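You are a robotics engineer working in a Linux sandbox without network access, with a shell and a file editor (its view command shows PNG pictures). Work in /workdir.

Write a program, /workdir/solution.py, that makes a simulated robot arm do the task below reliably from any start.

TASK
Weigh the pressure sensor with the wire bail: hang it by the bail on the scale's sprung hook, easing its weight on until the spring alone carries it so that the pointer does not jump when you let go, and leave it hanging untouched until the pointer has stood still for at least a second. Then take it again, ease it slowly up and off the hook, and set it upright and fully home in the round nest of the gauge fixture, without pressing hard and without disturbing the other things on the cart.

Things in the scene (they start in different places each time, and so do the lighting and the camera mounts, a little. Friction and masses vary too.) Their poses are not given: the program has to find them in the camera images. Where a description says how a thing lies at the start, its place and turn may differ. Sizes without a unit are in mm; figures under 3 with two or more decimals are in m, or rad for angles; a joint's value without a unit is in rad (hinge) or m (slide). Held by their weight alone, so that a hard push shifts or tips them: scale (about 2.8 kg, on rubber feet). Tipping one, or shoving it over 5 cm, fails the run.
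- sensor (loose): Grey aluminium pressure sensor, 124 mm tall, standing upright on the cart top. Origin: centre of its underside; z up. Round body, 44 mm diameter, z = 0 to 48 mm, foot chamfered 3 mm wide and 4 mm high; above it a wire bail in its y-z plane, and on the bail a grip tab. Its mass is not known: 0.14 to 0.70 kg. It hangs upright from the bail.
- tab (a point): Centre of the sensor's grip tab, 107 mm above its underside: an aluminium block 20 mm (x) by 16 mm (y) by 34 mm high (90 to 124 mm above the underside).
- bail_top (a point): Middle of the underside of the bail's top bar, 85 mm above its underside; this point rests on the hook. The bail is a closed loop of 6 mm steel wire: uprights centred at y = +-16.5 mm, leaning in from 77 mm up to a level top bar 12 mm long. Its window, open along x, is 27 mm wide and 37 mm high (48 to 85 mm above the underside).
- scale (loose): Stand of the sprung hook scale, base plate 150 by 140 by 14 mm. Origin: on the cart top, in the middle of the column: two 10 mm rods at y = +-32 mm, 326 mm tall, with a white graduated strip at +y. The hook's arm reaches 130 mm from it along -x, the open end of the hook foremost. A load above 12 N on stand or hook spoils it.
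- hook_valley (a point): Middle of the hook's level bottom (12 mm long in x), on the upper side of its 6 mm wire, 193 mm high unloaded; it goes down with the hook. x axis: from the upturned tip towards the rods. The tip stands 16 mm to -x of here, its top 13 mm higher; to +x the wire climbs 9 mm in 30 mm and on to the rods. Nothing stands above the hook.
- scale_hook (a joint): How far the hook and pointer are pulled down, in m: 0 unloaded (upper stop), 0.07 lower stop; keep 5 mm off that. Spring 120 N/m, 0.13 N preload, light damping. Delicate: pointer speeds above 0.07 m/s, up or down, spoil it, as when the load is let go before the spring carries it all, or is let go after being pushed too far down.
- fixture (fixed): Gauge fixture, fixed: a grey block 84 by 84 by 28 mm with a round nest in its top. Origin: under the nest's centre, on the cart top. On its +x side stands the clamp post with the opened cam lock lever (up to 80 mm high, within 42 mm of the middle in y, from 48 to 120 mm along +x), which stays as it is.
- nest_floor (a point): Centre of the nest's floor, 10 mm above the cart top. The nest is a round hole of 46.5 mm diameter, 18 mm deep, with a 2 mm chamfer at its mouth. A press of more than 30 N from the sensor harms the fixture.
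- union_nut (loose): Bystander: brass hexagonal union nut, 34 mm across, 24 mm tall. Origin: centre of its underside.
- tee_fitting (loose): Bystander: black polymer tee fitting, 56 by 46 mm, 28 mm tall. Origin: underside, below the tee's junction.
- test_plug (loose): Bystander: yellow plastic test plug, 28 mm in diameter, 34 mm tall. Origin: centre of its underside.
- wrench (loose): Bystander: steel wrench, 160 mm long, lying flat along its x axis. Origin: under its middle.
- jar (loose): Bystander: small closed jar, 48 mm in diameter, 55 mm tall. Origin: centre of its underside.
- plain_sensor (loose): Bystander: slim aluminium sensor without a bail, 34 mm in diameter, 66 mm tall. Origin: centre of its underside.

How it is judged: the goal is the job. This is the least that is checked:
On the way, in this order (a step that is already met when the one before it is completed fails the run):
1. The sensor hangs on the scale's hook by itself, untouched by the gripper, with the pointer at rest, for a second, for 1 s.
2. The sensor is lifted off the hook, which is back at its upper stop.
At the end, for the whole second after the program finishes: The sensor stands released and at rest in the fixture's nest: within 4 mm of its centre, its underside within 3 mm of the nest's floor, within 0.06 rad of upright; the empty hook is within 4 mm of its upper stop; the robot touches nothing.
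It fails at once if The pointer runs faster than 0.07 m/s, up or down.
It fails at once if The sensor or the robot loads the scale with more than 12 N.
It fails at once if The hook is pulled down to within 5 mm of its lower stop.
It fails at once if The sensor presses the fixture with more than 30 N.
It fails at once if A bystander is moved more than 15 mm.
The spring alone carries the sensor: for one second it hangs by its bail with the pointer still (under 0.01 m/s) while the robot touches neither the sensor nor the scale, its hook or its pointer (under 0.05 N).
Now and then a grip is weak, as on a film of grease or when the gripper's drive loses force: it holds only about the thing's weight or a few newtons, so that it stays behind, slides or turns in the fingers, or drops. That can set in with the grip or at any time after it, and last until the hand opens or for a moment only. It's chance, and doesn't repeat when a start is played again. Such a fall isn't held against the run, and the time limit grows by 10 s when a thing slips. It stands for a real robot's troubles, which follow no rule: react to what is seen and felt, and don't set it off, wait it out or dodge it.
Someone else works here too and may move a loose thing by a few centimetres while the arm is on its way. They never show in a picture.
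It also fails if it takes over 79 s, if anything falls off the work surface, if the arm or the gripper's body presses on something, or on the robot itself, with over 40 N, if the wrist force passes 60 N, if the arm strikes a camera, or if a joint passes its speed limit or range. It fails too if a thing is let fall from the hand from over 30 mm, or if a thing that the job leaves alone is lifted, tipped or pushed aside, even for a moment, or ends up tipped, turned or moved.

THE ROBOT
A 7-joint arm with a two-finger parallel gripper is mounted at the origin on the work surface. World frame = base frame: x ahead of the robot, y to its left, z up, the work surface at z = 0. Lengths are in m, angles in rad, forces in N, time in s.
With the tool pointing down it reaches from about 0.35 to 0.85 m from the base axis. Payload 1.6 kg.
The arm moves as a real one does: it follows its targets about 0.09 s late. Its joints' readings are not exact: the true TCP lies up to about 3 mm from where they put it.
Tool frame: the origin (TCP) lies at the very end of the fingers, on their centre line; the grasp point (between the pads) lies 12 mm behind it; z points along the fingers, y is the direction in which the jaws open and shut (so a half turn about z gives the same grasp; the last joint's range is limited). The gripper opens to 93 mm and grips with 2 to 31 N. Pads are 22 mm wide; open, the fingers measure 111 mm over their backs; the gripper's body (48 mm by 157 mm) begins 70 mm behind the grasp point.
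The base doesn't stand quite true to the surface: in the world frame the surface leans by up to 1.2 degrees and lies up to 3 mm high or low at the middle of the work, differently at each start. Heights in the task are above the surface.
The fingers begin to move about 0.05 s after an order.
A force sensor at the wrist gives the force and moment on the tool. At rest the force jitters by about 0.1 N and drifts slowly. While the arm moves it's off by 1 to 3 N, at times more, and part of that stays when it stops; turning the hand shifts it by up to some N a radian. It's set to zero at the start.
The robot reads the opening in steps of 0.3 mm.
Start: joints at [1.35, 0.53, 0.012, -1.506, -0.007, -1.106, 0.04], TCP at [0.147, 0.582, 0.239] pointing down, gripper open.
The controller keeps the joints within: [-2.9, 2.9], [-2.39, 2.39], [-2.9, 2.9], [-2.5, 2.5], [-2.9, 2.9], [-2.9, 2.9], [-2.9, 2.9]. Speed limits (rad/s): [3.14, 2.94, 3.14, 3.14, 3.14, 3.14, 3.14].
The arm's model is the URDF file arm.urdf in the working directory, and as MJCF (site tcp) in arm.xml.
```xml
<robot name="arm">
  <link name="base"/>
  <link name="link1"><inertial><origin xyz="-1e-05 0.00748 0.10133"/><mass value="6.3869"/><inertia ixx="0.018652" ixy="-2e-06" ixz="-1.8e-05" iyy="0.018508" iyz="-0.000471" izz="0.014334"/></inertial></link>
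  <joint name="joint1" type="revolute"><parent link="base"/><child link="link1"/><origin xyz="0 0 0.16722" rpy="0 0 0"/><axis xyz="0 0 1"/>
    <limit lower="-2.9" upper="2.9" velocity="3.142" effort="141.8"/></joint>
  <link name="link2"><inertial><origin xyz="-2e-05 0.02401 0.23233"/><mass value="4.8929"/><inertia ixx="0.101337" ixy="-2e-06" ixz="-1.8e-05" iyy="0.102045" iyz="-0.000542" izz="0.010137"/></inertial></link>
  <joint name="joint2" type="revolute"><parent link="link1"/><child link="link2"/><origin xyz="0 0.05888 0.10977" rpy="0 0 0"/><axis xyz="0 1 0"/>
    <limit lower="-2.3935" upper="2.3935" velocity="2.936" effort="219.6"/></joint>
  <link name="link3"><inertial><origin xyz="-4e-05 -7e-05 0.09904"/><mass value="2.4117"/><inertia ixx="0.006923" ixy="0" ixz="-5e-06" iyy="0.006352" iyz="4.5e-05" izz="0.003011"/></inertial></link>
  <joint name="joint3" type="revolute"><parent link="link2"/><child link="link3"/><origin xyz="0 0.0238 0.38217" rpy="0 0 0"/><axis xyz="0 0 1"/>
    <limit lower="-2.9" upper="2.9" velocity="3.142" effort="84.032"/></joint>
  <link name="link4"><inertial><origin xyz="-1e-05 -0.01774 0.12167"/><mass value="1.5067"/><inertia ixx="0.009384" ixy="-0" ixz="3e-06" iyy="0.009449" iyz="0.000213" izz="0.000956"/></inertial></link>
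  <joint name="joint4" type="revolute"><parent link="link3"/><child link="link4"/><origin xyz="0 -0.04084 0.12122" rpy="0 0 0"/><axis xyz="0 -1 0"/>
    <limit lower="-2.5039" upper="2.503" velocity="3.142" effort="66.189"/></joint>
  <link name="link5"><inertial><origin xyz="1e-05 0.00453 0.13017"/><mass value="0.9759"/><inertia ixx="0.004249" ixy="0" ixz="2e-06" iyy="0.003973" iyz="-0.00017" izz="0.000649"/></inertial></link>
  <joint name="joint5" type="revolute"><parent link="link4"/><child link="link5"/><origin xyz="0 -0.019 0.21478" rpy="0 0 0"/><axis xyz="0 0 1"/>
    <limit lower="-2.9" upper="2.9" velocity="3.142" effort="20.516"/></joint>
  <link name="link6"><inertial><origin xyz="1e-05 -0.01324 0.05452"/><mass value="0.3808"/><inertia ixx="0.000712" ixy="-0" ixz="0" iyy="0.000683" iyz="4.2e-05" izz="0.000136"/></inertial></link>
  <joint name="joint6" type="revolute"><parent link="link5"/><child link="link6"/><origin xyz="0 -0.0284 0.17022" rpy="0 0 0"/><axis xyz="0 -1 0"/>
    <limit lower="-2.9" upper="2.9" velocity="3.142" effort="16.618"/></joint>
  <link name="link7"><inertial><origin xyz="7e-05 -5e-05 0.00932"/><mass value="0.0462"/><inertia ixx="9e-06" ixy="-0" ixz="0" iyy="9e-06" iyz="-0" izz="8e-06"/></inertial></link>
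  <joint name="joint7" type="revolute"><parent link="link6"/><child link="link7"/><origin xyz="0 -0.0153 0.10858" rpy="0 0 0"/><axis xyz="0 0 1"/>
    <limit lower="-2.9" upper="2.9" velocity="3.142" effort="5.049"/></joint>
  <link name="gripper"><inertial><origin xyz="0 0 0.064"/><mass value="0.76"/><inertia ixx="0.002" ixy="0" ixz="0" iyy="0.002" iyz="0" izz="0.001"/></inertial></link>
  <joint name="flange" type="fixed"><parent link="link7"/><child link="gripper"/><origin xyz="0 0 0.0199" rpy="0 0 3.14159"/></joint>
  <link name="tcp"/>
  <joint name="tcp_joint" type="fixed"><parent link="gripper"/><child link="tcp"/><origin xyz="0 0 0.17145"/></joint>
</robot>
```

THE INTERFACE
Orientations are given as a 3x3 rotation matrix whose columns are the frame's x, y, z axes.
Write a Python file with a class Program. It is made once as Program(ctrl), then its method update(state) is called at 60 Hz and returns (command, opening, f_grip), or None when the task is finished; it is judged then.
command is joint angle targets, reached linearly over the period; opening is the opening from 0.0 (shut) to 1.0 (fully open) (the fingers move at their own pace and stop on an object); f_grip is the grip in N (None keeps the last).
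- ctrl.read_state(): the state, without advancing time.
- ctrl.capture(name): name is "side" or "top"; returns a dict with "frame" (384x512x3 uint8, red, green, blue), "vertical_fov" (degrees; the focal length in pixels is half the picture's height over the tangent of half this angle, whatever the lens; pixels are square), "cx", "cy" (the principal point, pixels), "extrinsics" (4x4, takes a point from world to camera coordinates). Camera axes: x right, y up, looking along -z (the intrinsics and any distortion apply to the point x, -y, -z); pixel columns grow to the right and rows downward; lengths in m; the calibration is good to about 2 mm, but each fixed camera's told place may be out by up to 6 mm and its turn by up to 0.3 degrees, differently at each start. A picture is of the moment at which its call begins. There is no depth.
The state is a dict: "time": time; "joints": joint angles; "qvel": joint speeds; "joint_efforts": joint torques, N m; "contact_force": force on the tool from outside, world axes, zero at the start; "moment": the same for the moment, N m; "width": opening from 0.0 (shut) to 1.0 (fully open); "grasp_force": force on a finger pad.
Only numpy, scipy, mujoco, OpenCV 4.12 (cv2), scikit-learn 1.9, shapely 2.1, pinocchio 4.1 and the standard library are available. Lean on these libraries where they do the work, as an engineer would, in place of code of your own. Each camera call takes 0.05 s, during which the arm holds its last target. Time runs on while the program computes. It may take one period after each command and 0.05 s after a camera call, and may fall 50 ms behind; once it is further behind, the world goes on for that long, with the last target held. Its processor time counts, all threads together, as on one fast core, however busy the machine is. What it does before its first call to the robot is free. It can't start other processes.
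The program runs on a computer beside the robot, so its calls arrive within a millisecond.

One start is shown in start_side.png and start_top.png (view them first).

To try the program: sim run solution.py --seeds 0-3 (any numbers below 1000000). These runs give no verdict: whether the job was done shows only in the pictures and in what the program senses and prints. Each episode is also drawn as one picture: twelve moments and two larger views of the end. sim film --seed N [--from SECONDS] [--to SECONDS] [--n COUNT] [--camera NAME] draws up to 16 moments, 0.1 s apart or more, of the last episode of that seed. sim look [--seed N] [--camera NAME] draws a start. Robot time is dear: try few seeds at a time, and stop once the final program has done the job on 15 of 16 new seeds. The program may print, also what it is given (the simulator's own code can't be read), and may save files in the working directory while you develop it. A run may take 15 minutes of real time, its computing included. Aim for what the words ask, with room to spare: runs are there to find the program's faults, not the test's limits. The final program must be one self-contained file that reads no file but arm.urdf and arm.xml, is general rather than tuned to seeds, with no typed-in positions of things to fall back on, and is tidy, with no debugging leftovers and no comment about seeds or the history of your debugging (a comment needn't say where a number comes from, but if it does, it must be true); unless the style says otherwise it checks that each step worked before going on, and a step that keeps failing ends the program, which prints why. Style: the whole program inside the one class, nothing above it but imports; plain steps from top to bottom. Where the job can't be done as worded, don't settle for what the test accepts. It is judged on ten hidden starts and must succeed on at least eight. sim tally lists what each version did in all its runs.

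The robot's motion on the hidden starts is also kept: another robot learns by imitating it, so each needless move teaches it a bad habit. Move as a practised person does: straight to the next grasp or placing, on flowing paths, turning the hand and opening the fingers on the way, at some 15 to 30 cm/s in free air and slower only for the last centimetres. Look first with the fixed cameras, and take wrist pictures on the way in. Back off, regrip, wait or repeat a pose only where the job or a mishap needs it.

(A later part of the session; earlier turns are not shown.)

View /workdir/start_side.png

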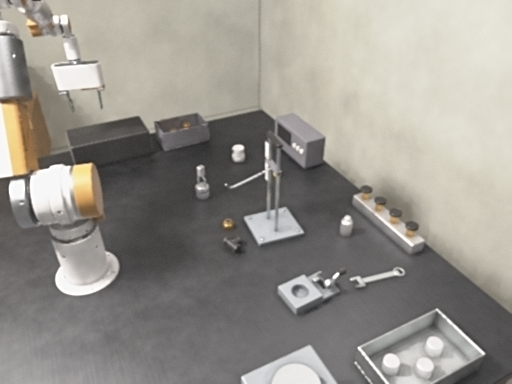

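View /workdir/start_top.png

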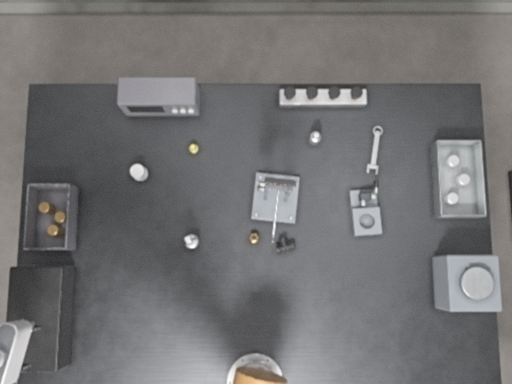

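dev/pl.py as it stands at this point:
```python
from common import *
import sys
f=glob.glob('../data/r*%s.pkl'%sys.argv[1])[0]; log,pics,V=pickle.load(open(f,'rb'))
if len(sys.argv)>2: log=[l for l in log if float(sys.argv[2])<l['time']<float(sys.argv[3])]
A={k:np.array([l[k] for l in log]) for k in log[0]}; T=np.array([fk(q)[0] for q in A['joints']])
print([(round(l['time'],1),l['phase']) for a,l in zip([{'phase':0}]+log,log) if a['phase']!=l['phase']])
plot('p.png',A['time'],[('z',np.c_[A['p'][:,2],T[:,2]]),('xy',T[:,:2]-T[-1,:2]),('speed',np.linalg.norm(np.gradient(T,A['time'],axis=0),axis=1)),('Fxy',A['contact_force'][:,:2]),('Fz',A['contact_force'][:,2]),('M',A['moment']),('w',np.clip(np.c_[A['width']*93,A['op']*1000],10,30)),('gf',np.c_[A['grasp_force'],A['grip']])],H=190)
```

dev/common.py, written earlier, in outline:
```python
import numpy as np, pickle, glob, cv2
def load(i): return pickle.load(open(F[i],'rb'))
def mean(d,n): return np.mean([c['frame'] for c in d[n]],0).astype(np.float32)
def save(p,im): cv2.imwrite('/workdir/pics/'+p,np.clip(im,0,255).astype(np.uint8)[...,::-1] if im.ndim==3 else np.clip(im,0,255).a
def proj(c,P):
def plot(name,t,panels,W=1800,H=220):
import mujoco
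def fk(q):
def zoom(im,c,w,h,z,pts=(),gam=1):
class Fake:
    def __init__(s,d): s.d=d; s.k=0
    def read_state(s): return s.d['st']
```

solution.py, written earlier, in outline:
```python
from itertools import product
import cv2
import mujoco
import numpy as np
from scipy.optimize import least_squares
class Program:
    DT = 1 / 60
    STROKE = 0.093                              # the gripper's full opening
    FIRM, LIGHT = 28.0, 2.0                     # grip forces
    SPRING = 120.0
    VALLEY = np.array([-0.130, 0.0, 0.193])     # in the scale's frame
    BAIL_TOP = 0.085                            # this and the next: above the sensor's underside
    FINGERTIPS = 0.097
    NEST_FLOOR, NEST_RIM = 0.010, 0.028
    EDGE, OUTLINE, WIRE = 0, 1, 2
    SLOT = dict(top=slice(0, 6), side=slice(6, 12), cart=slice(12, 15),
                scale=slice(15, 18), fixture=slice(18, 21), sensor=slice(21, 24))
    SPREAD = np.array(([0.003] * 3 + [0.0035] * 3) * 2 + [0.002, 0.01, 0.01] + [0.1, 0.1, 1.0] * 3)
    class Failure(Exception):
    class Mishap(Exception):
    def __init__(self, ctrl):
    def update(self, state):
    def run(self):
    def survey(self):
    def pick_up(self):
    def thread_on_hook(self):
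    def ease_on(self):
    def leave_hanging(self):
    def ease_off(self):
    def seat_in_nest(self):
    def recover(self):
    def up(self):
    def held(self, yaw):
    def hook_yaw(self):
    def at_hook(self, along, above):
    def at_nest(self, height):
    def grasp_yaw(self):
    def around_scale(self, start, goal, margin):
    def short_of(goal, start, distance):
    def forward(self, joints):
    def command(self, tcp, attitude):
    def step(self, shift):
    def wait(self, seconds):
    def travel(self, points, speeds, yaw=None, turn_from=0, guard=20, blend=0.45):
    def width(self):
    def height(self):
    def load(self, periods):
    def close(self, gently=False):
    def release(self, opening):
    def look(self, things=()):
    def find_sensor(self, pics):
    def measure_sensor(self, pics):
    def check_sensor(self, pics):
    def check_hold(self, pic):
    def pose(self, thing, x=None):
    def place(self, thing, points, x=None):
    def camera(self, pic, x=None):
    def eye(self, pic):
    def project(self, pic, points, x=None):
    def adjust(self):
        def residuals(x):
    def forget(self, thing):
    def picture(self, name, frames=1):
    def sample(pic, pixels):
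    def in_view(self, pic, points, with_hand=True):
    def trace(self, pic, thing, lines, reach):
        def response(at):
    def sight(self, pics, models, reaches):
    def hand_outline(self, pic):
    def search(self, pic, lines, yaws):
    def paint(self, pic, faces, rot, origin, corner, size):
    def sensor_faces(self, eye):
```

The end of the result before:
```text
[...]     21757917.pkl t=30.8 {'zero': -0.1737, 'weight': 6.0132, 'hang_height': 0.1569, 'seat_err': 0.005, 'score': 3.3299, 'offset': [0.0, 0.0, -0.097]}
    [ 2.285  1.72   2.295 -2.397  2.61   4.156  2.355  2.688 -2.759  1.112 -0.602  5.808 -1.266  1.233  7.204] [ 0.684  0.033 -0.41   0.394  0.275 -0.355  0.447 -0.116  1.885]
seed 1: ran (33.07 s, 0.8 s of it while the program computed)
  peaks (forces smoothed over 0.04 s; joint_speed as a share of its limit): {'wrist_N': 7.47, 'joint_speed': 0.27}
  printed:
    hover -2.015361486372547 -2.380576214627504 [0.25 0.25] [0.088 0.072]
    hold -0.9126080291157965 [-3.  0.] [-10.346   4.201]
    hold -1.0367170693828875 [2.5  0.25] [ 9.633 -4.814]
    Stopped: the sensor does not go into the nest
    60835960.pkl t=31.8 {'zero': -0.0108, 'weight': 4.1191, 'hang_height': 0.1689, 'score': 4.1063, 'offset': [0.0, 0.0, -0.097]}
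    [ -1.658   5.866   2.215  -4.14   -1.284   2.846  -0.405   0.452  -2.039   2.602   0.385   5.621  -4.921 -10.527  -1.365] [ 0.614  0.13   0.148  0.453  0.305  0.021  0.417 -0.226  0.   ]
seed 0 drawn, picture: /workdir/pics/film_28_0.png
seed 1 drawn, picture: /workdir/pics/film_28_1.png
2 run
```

```bash
cd /workdir/dev; python pl.py 60835960; cp ../pics/p.png ../pics/p1.png;  python pl.py 21757917
```

View /workdir/pics/p.png

View /workdir/pics/p1.png

View /workdir/pics/film_28_1.png

```text
[(0.0, 'pick_up/travel'), (4.5, 'pick_up/look'), (4.5, 'pick_up/travel'), (5.6, 'pick_up/close'), (6.8, 'thread_on_hook/travel'), (9.3, 'thread_on_hook/look'), (9.4, 'thread_on_hook/travel'), (11.3, 'ease_on/step'), (13.7, 'leave_hanging/release'), (15.4, 'leave_hanging'), (18.7, 'ease_off/close'), (19.8, 'ease_off/travel'), (22.6, 'seat_in_nest/travel'), (24.4, 'seat_in_nest/look'), (24.5, 'seat_in_nest/travel'), (25.1, 'seat_in_nest/step')]
[(0.0, 'pick_up/travel'), (4.2, 'pick_up/look'), (4.2, 'pick_up/travel'), (5.3, 'pick_up/close'), (6.5, 'thread_on_hook/travel'), (9.3, 'thread_on_hook/look'), (9.3, 'thread_on_hook/travel'), (11.3, 'ease_on/step'), (14.4, 'leave_hanging/release'), (16.1, 'leave_hanging'), (19.4, 'ease_off/close'), (20.5, 'ease_off/travel'), (23.9, 'seat_in_nest/travel'), (25.8, 'seat_in_nest/look'), (25.8, 'seat_in_nest/travel'), (26.5, 'seat_in_nest/step'), (28.2, 'seat_in_nest/release'), (29.9, 'seat_in_nest/travel'), (30.8, 'seat_in_nest/look')]
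```

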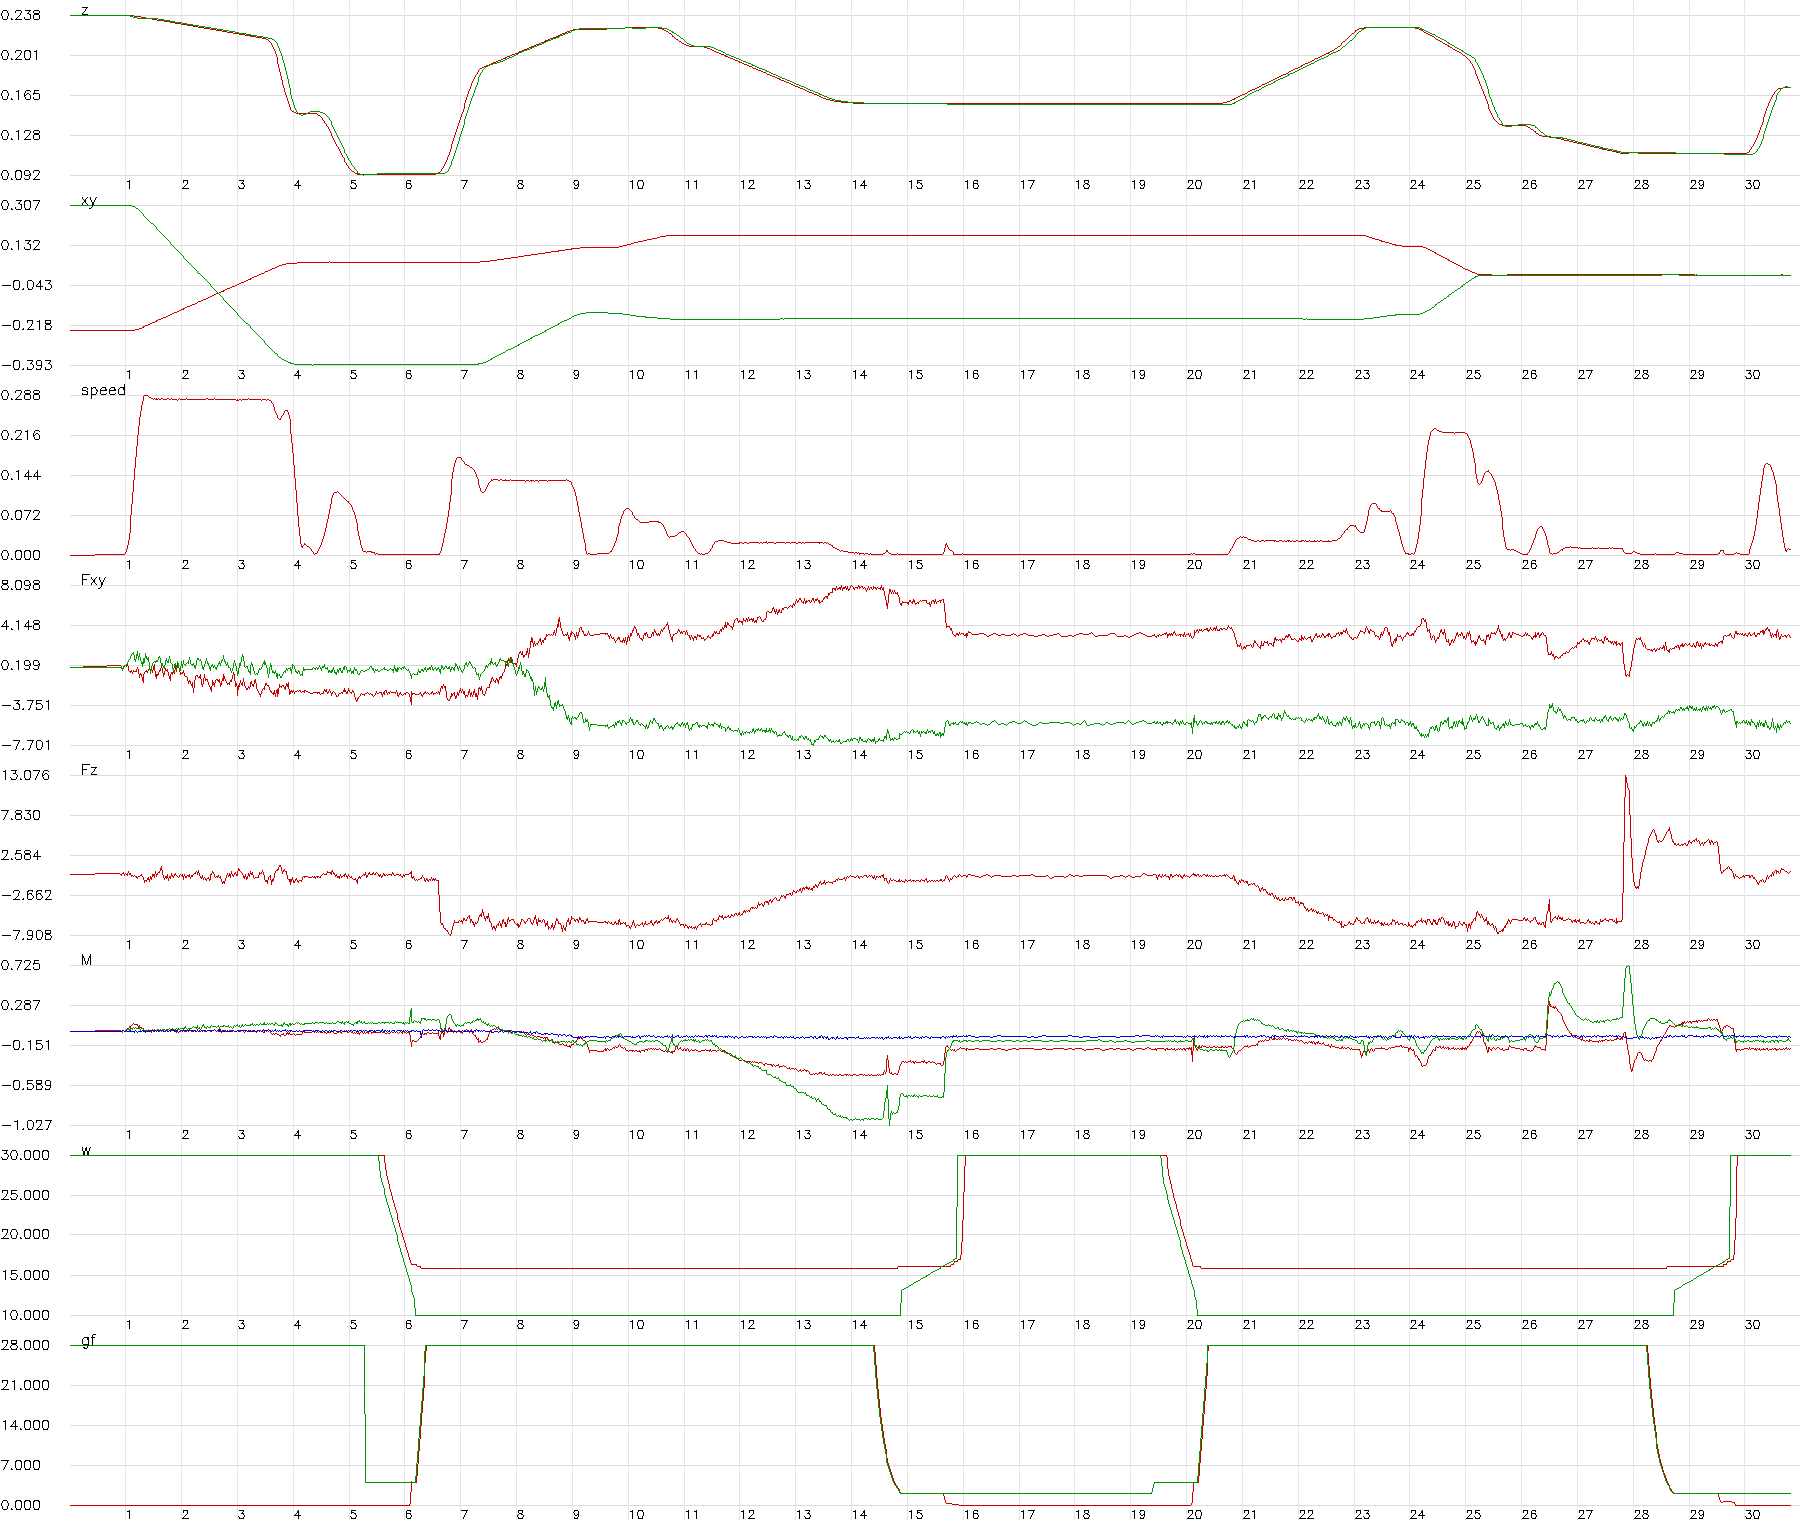

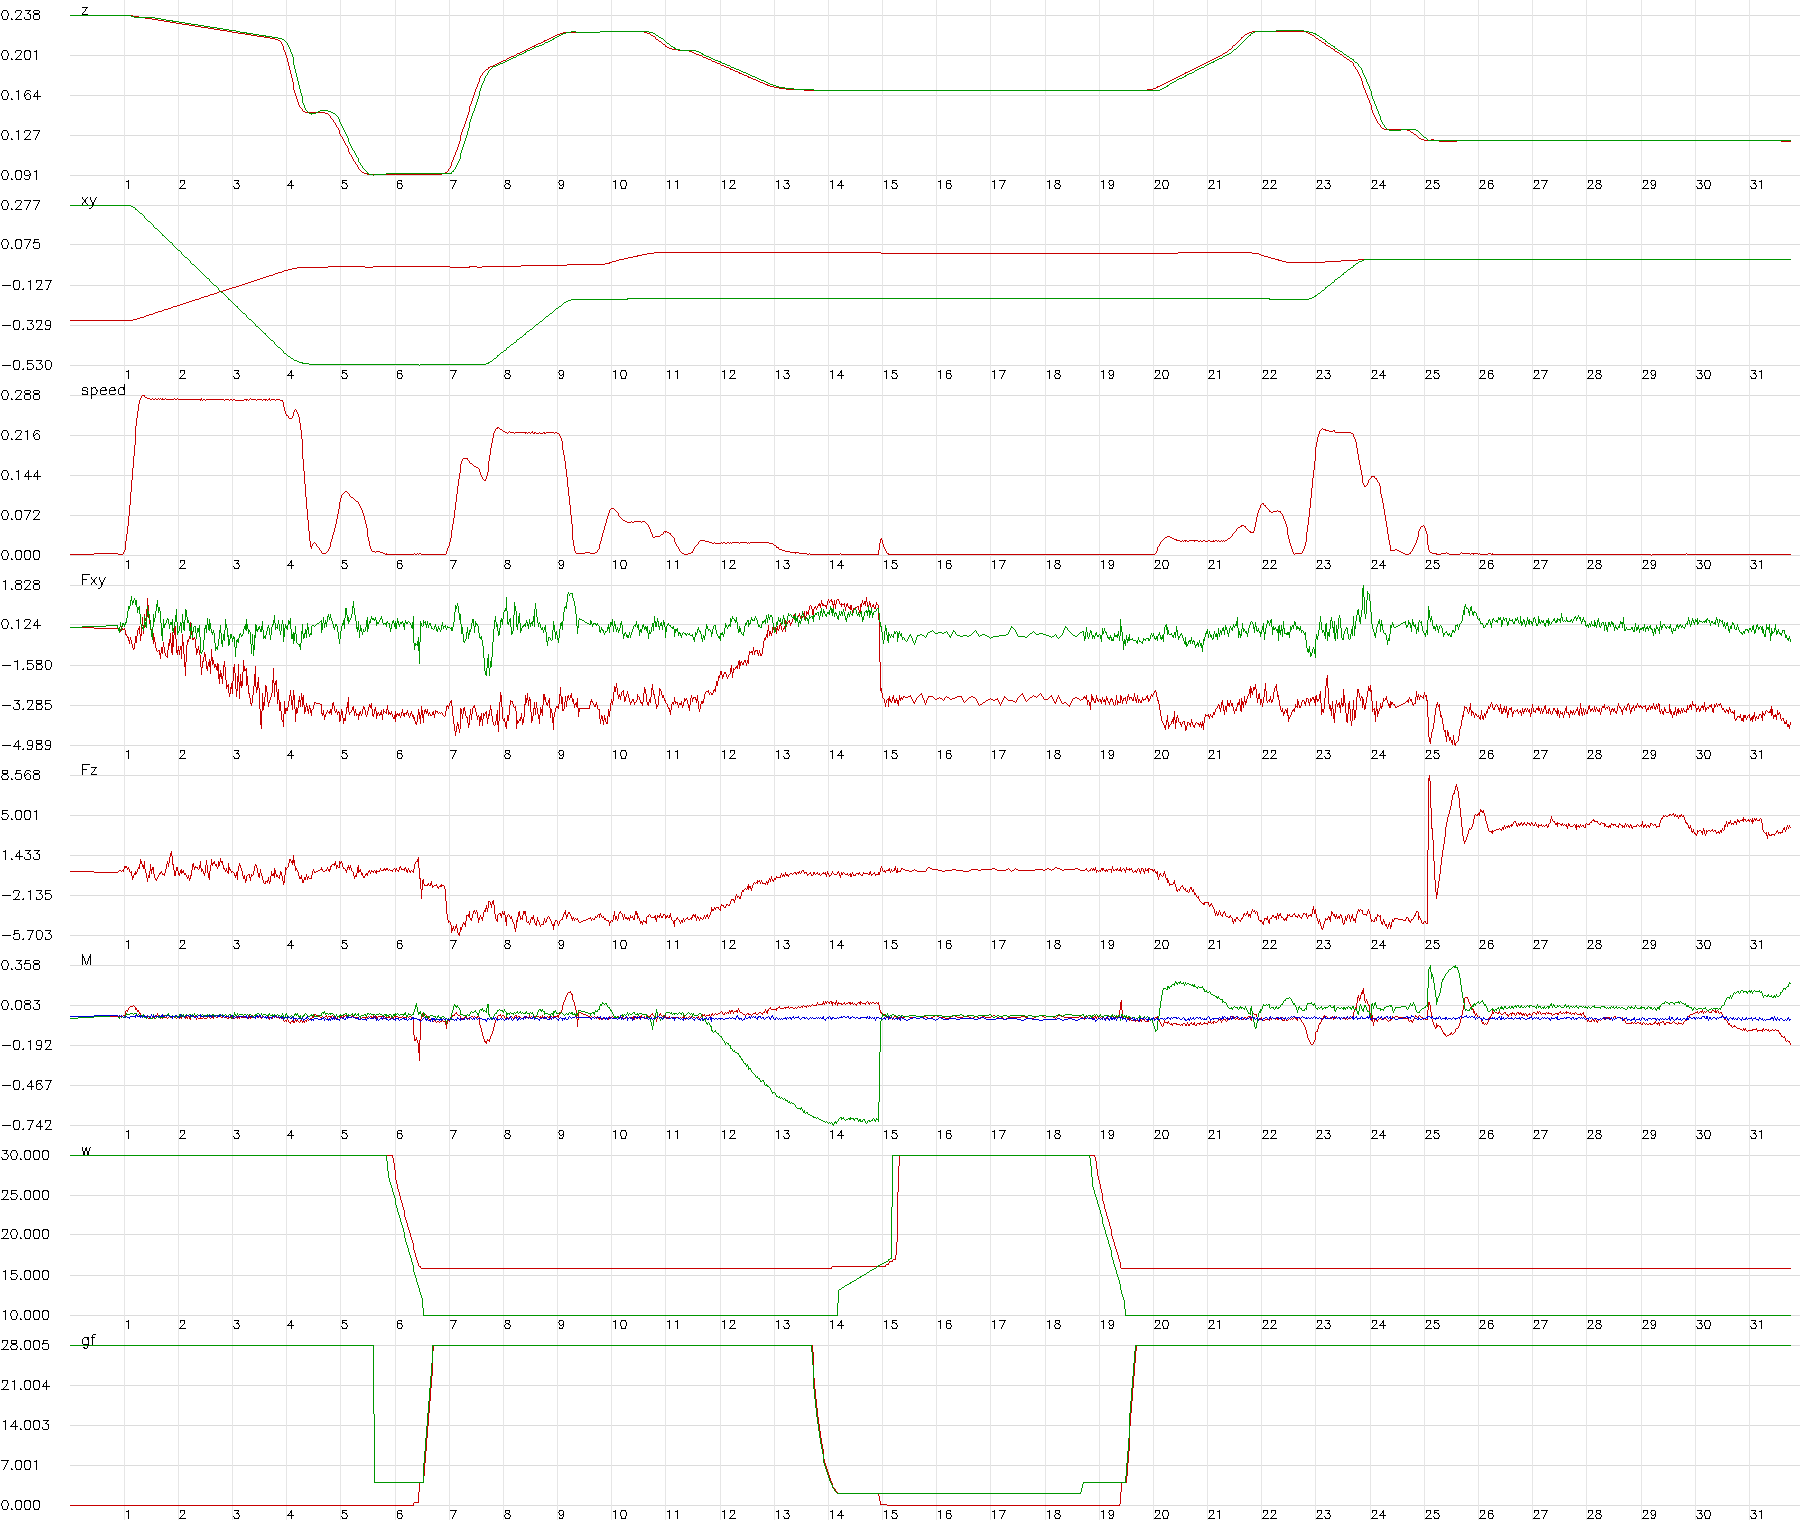

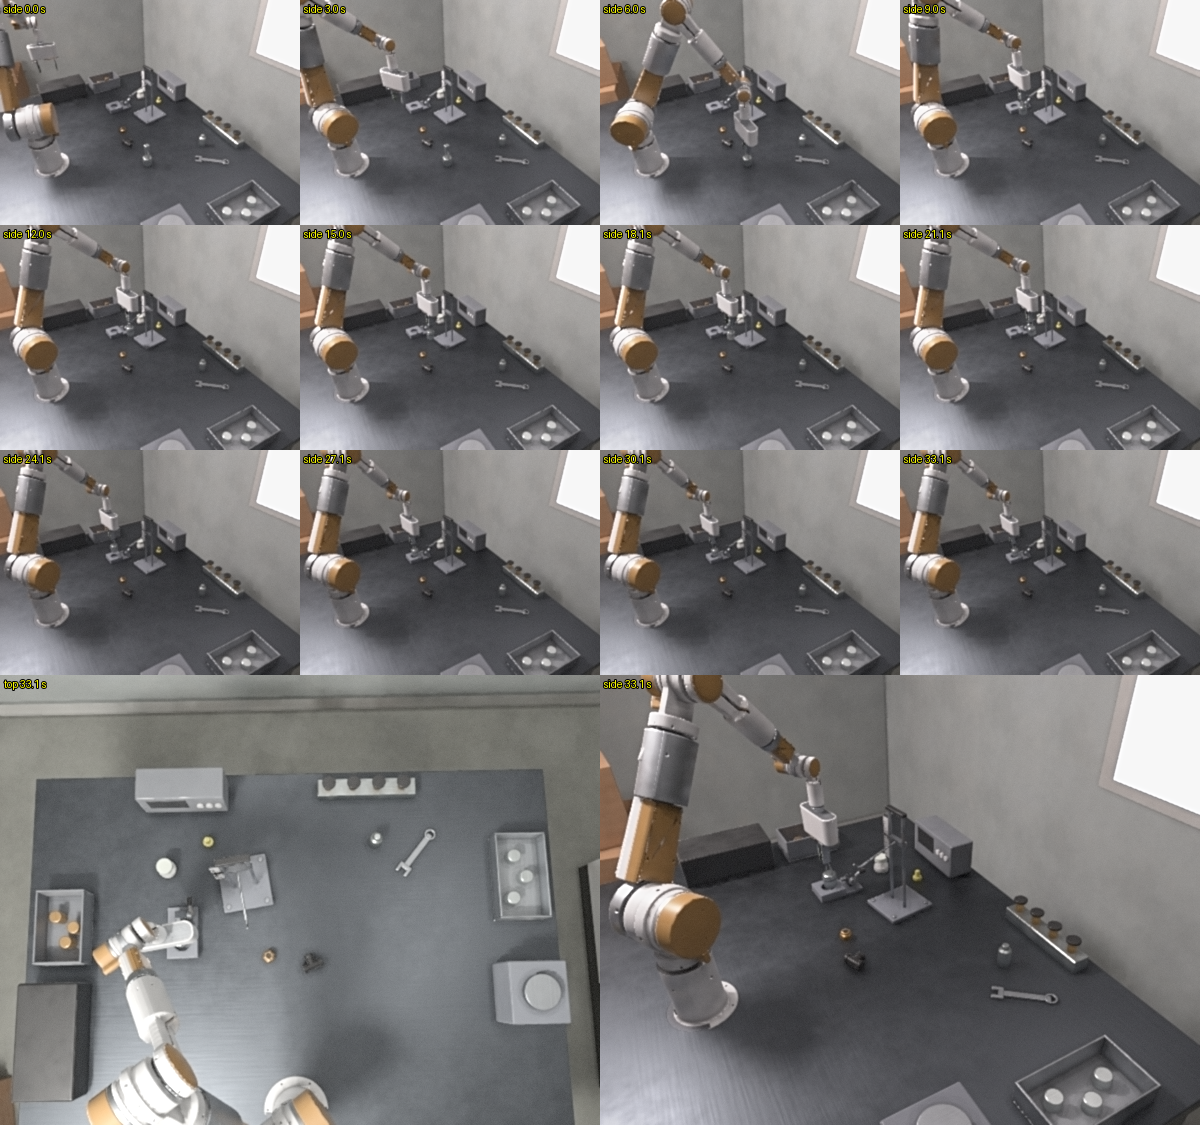

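```bash
cd /workdir/dev; cat >> common.py <<'E'
import sys,os
sys.path.insert(0,'/workdir'); os.chdir('/workdir')
np.set_printoptions(suppress=True,linewidth=200,precision=3)
def run(k): return pickle.load(open(glob.glob('/workdir/data/r*%s.pkl'%k)[0],'rb'))
def grey(p):
    g=cv2.cvtColor(p['frame'].astype(np.float32),cv2.COLOR_RGB2GRAY); return dict(p,grey=g*(110/g.mean()))
def wire(P): return np.vstack([P.polyline([[0,.0165,.048],[0,.0165,.077],[0,.006,.088],[0,-.006,.088],[0,-.0165,.077],[0,-.0165,.048]],.004,0)[:,:3],P.rectangle(-.01,.01,.008,.124,.003)[:,:3],P.ring(.022,.048),P.ring(.019,0)])
E
sed -i "s#'../data#'/workdir/data#" pl.py
cat > ov.py <<'E'
from common import *
from solution import Program
P=Program(None); rows=[]
for k in sys.argv[1:]:
    log,pics,V=run(k); r=[];r2=[]
    looks=[i for i,p in enumerate(pics) if 'look' in p['phase'] and p['name']=='side'][:3]
    hang=[i for i,p in enumerate(pics) if 'hanging' in p['phase']]
    for i in looks[:2]+hang[-1:]+looks[2:]:
        p=pics[i]; P.scene=pics[i+1]['scene'] if i+1<len(pics) else V['scene']; t,R=fk(p['joints']); R=R@np.diag([1,-1,-1])
        S=wire(P)@R.T+t+R@[0,0,-.097] if 'pick' not in p['phase'] else P.place('sensor',wire(P))
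        H=P.polyline([[-.146,0,.203],[-.136,0,.19],[-.124,0,.19],[-.094,0,.199]],.003,0)[:,:3]
        f=lambda p,c,h:zoom(p['frame'],P.project(p,c),70,h,7,[P.project(p,P.hand_outline(p)[:,:3]),P.project(p,S),P.project(p,P.place('scale',np.vstack([H,P.lines['scale'][:,:3]]))),P.project(p,P.place('fixture',P.lines['fixture'][:,:3]))],.8)
        r.append(f(p,t+[0,0,.02],100)); r2.append(f(pics[i-1],t+[0,0,.15],40))
    rows+=[np.hstack(r),np.hstack(r2)]
save('z.png',np.vstack(rows))
E
python ov.py 21757917 60835960
```

View /workdir/pics/z.png

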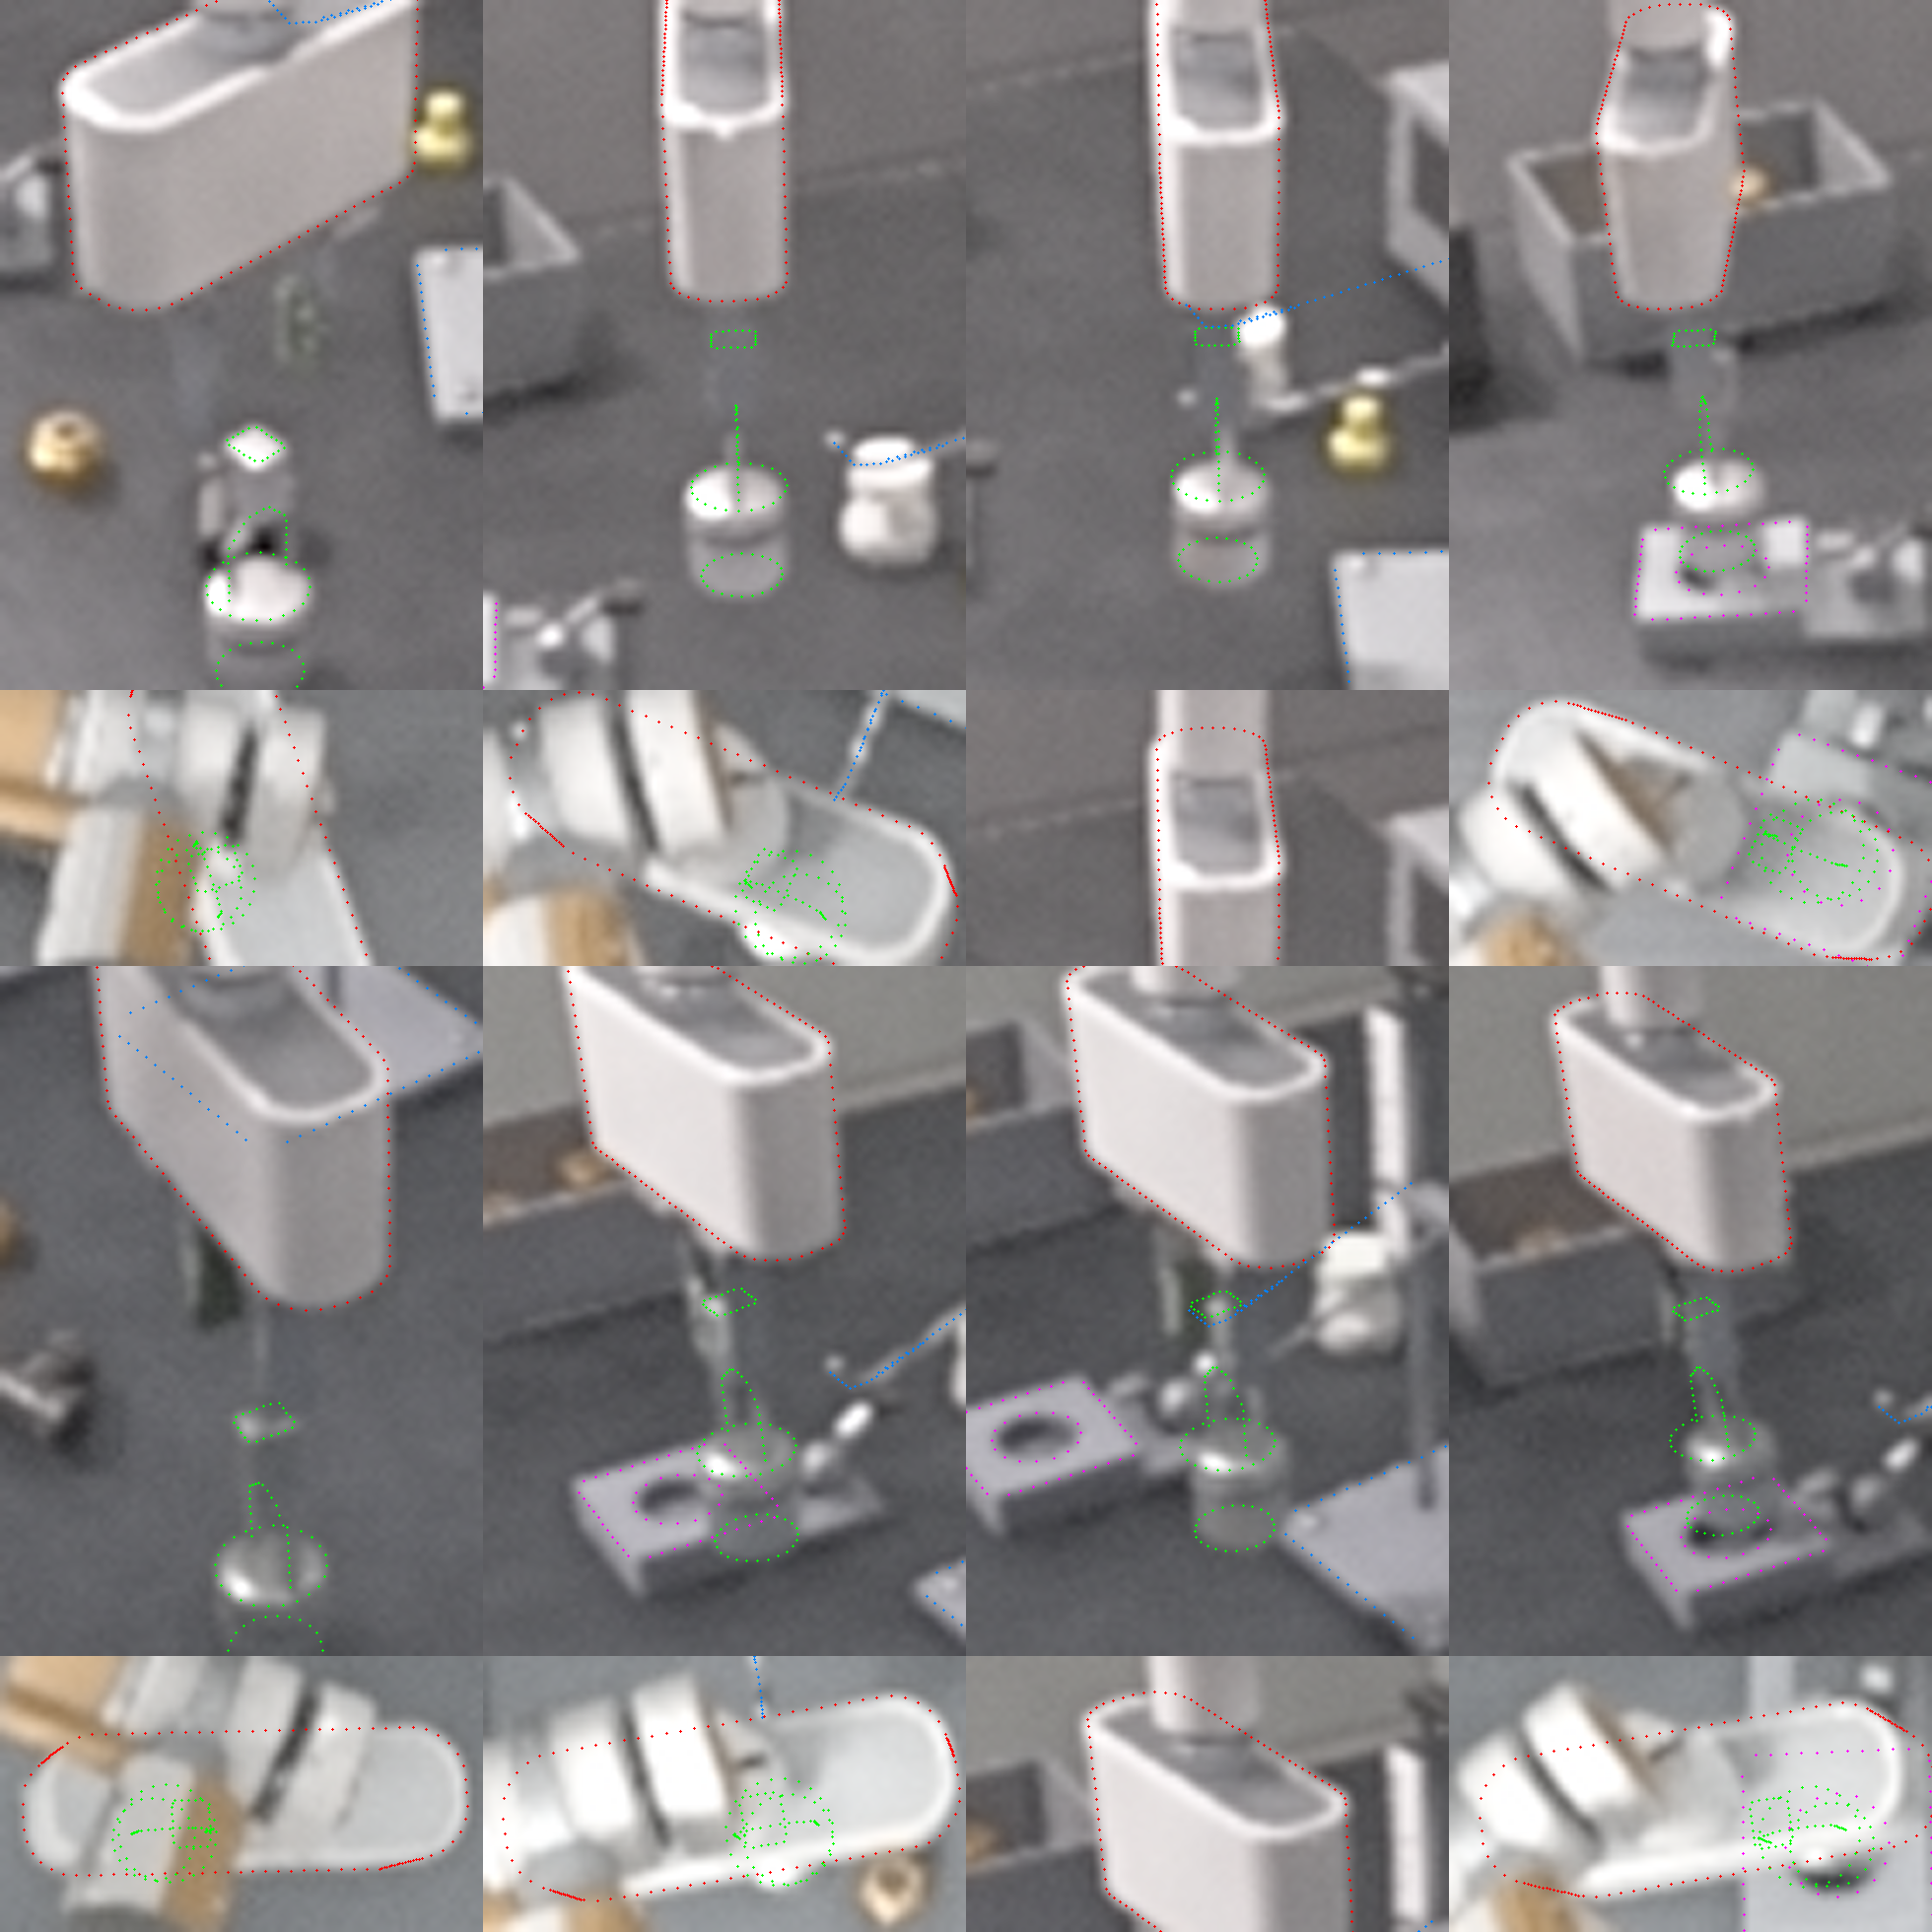

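```bash
cd /workdir/dev; cat > rel.py <<'E'
from common import *
from solution import Program
P=Program(None)
def track(pics,V):
    H=[grey(p) for p in pics if 'hanging' in p['phase'] and p['name']=='side']; P.scene=H[0]['scene']; t,R=fk(H[0]['joints'])
    c=t+[0,0,-.06]; uv=P.project(H[0],c); J=(P.project(H[0],c+[0,0,.001])-uv)[1]
    I=np.array([cv2.GaussianBlur(cv2.getRectSubPix(p['grey'],(21,31),tuple(np.round(uv))),(0,0),.8) for p in H]); m=I.mean(0); gy,gx=np.gradient(m)
    A=np.c_[gx.ravel(),gy.ravel(),m.ravel(),np.ones(m.size)]; d=-np.linalg.lstsq(A,(I-m).reshape(len(I),-1).T,rcond=None)[0]/J
    return np.array([p['time'] for p in H]),d[:2].T
if __name__=='__main__':
  for k in sys.argv[1:]:
    log,pics,V=run(k)
    L=[l for l in log if l['phase']=='leave_hanging/release']
    print(np.array([[l['op']*1000,l['width']*93,l['grasp_force'],l['contact_force'][2],l['moment'][1]] for l in L[70:96]]).T.round(2))
    t,d=track(pics,V); print(np.diff(t)[:3]); print(d.T.round(2)); print(V['zero'],np.mean([l['contact_force'][2] for l in log if l['phase']=='leave_hanging']))
E
python rel.py 21757917 60835960
```

```text
[[15.8  15.87 15.93 16.   16.07 16.14 16.2  16.27 16.34 16.41 16.48 16.54 16.61 16.68 16.75 16.81 16.88 16.95 17.02 17.09 40.   40.   40.   40.   40.   40.  ]
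 [16.09 16.09 16.09 16.09 16.09 16.09 16.09 16.09 16.09 16.09 16.09 16.09 16.09 16.36 16.36 16.36 16.36 16.64 16.64 16.64 16.64 16.92 16.92 16.92 18.03 20.25]
 [ 2.    2.    2.    2.    2.    2.    1.39  0.47  0.3   0.31  0.33  0.35  0.3   0.21  0.13  0.08  0.05  0.05  0.04  0.03  0.01  0.    0.    0.    0.    0.  ]
 [-0.79 -0.79 -0.59 -0.63 -0.9  -0.8  -0.75 -0.37 -0.1  -0.29 -0.5  -0.86 -0.44 -0.57 -0.55 -0.2  -0.19 -0.15 -0.23 -0.31 -0.24 -0.17  0.04 -0.11 -0.22 -0.24]
 [-0.72 -0.72 -0.73 -0.73 -0.71 -0.73 -0.61 -0.32 -0.25 -0.22 -0.21 -0.19 -0.18 -0.15 -0.12 -0.12 -0.1  -0.1  -0.1  -0.1  -0.11 -0.11 -0.1  -0.12 -0.11 -0.11]]
[0.067 0.067 0.067]
[[-0.45 -0.04  0.2   0.06  0.1  -0.06 -0.39 -0.4   0.02  0.03  0.02  0.01  0.22 -0.08 -0.1   0.23 -0.05 -0.05  0.02  0.01 -0.09 -0.13  0.23 -0.09 -0.08 -0.09  0.07  0.23  0.25  0.04 -0.01 -0.1
  -0.12  0.05  0.06  0.04  0.03  0.01  0.09  0.06  0.04  0.01  0.04  0.07  0.02 -0.02  0.05  0.05 -0.   -0.  ]
 [-0.4   0.09  0.66  0.74  0.29 -0.23 -0.46 -0.31 -0.06  0.32  0.46  0.17 -0.07  0.04  0.02 -0.04  0.12  0.24 -0.18  0.05 -0.01  0.01 -0.08 -0.11 -0.06 -0.1  -0.12 -0.25 -0.04 -0.07  0.07 -0.09
  -0.08 -0.12 -0.06 -0.02 -0.03  0.06 -0.08 -0.11 -0.11  0.04 -0.07 -0.06  0.06  0.07 -0.15 -0.06  0.06  0.05]]
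-0.17365612383814855 -0.17428248284527992
[[15.8  15.87 15.93 16.   16.07 16.14 16.2  16.27 16.34 16.41 16.48 16.54 16.61 16.68 16.75 16.81 16.88 16.95 17.02 17.09 40.   40.   40.   40.   40.   40.  ]
 [16.09 16.09 16.09 16.09 16.09 16.09 16.09 16.09 16.09 16.09 16.09 16.09 16.09 16.36 16.36 16.36 16.36 16.64 16.64 16.64 16.64 16.92 16.92 16.92 18.03 20.25]
 [ 2.    2.    2.    2.    2.    2.    1.27  0.04  0.09  0.07  0.06  0.03  0.01  0.    0.    0.    0.    0.    0.    0.    0.    0.    0.    0.    0.    0.  ]
 [-0.15 -0.43 -0.3  -0.32 -0.3  -0.15 -0.29  0.14  0.38  0.1  -0.    0.08 -0.09  0.09  0.08  0.08  0.01  0.21 -0.13  0.11  0.    0.04  0.02  0.37 -0.1   0.23]
 [-0.71 -0.72 -0.7  -0.7  -0.71 -0.72 -0.45 -0.03 -0.02  0.03  0.01  0.01  0.01  0.01  0.02  0.01  0.    0.    0.01  0.    0.01  0.02  0.01  0.01  0.   -0.  ]]
[0.067 0.067 0.067]
[[ 0.55  2.02  2.84  1.52 -0.6  -2.63 -2.92 -1.14  0.95  2.21  1.67  1.03 -0.96 -2.56 -2.34 -0.54  1.28  1.59  1.92  0.33 -1.67 -2.43 -1.91  0.06  1.44  1.7   1.39 -0.34 -1.91 -2.26 -1.15  0.65
   1.51  1.53  1.05 -0.93 -1.89 -1.9  -0.98  1.09  1.45  1.36  0.66 -1.06 -1.74 -1.46 -0.28  1.07  1.52  1.16]
 [ 1.33 -0.18 -1.07 -0.6   0.23  1.06  1.31  0.59 -0.56 -0.78 -0.46  0.01  0.47  0.94  0.44 -0.   -0.64 -0.53 -0.42  0.15  0.34  0.54  0.2   0.07 -0.44 -0.57 -0.42  0.07  0.37  0.47  0.27 -0.04
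  -0.54 -0.49 -0.14 -0.03  0.38  0.34 -0.03 -0.29 -0.52 -0.42  0.07  0.17  0.28  0.19  0.18 -0.38 -0.43 -0.47]]
-0.010835493336212988 0.09446652909901404
```

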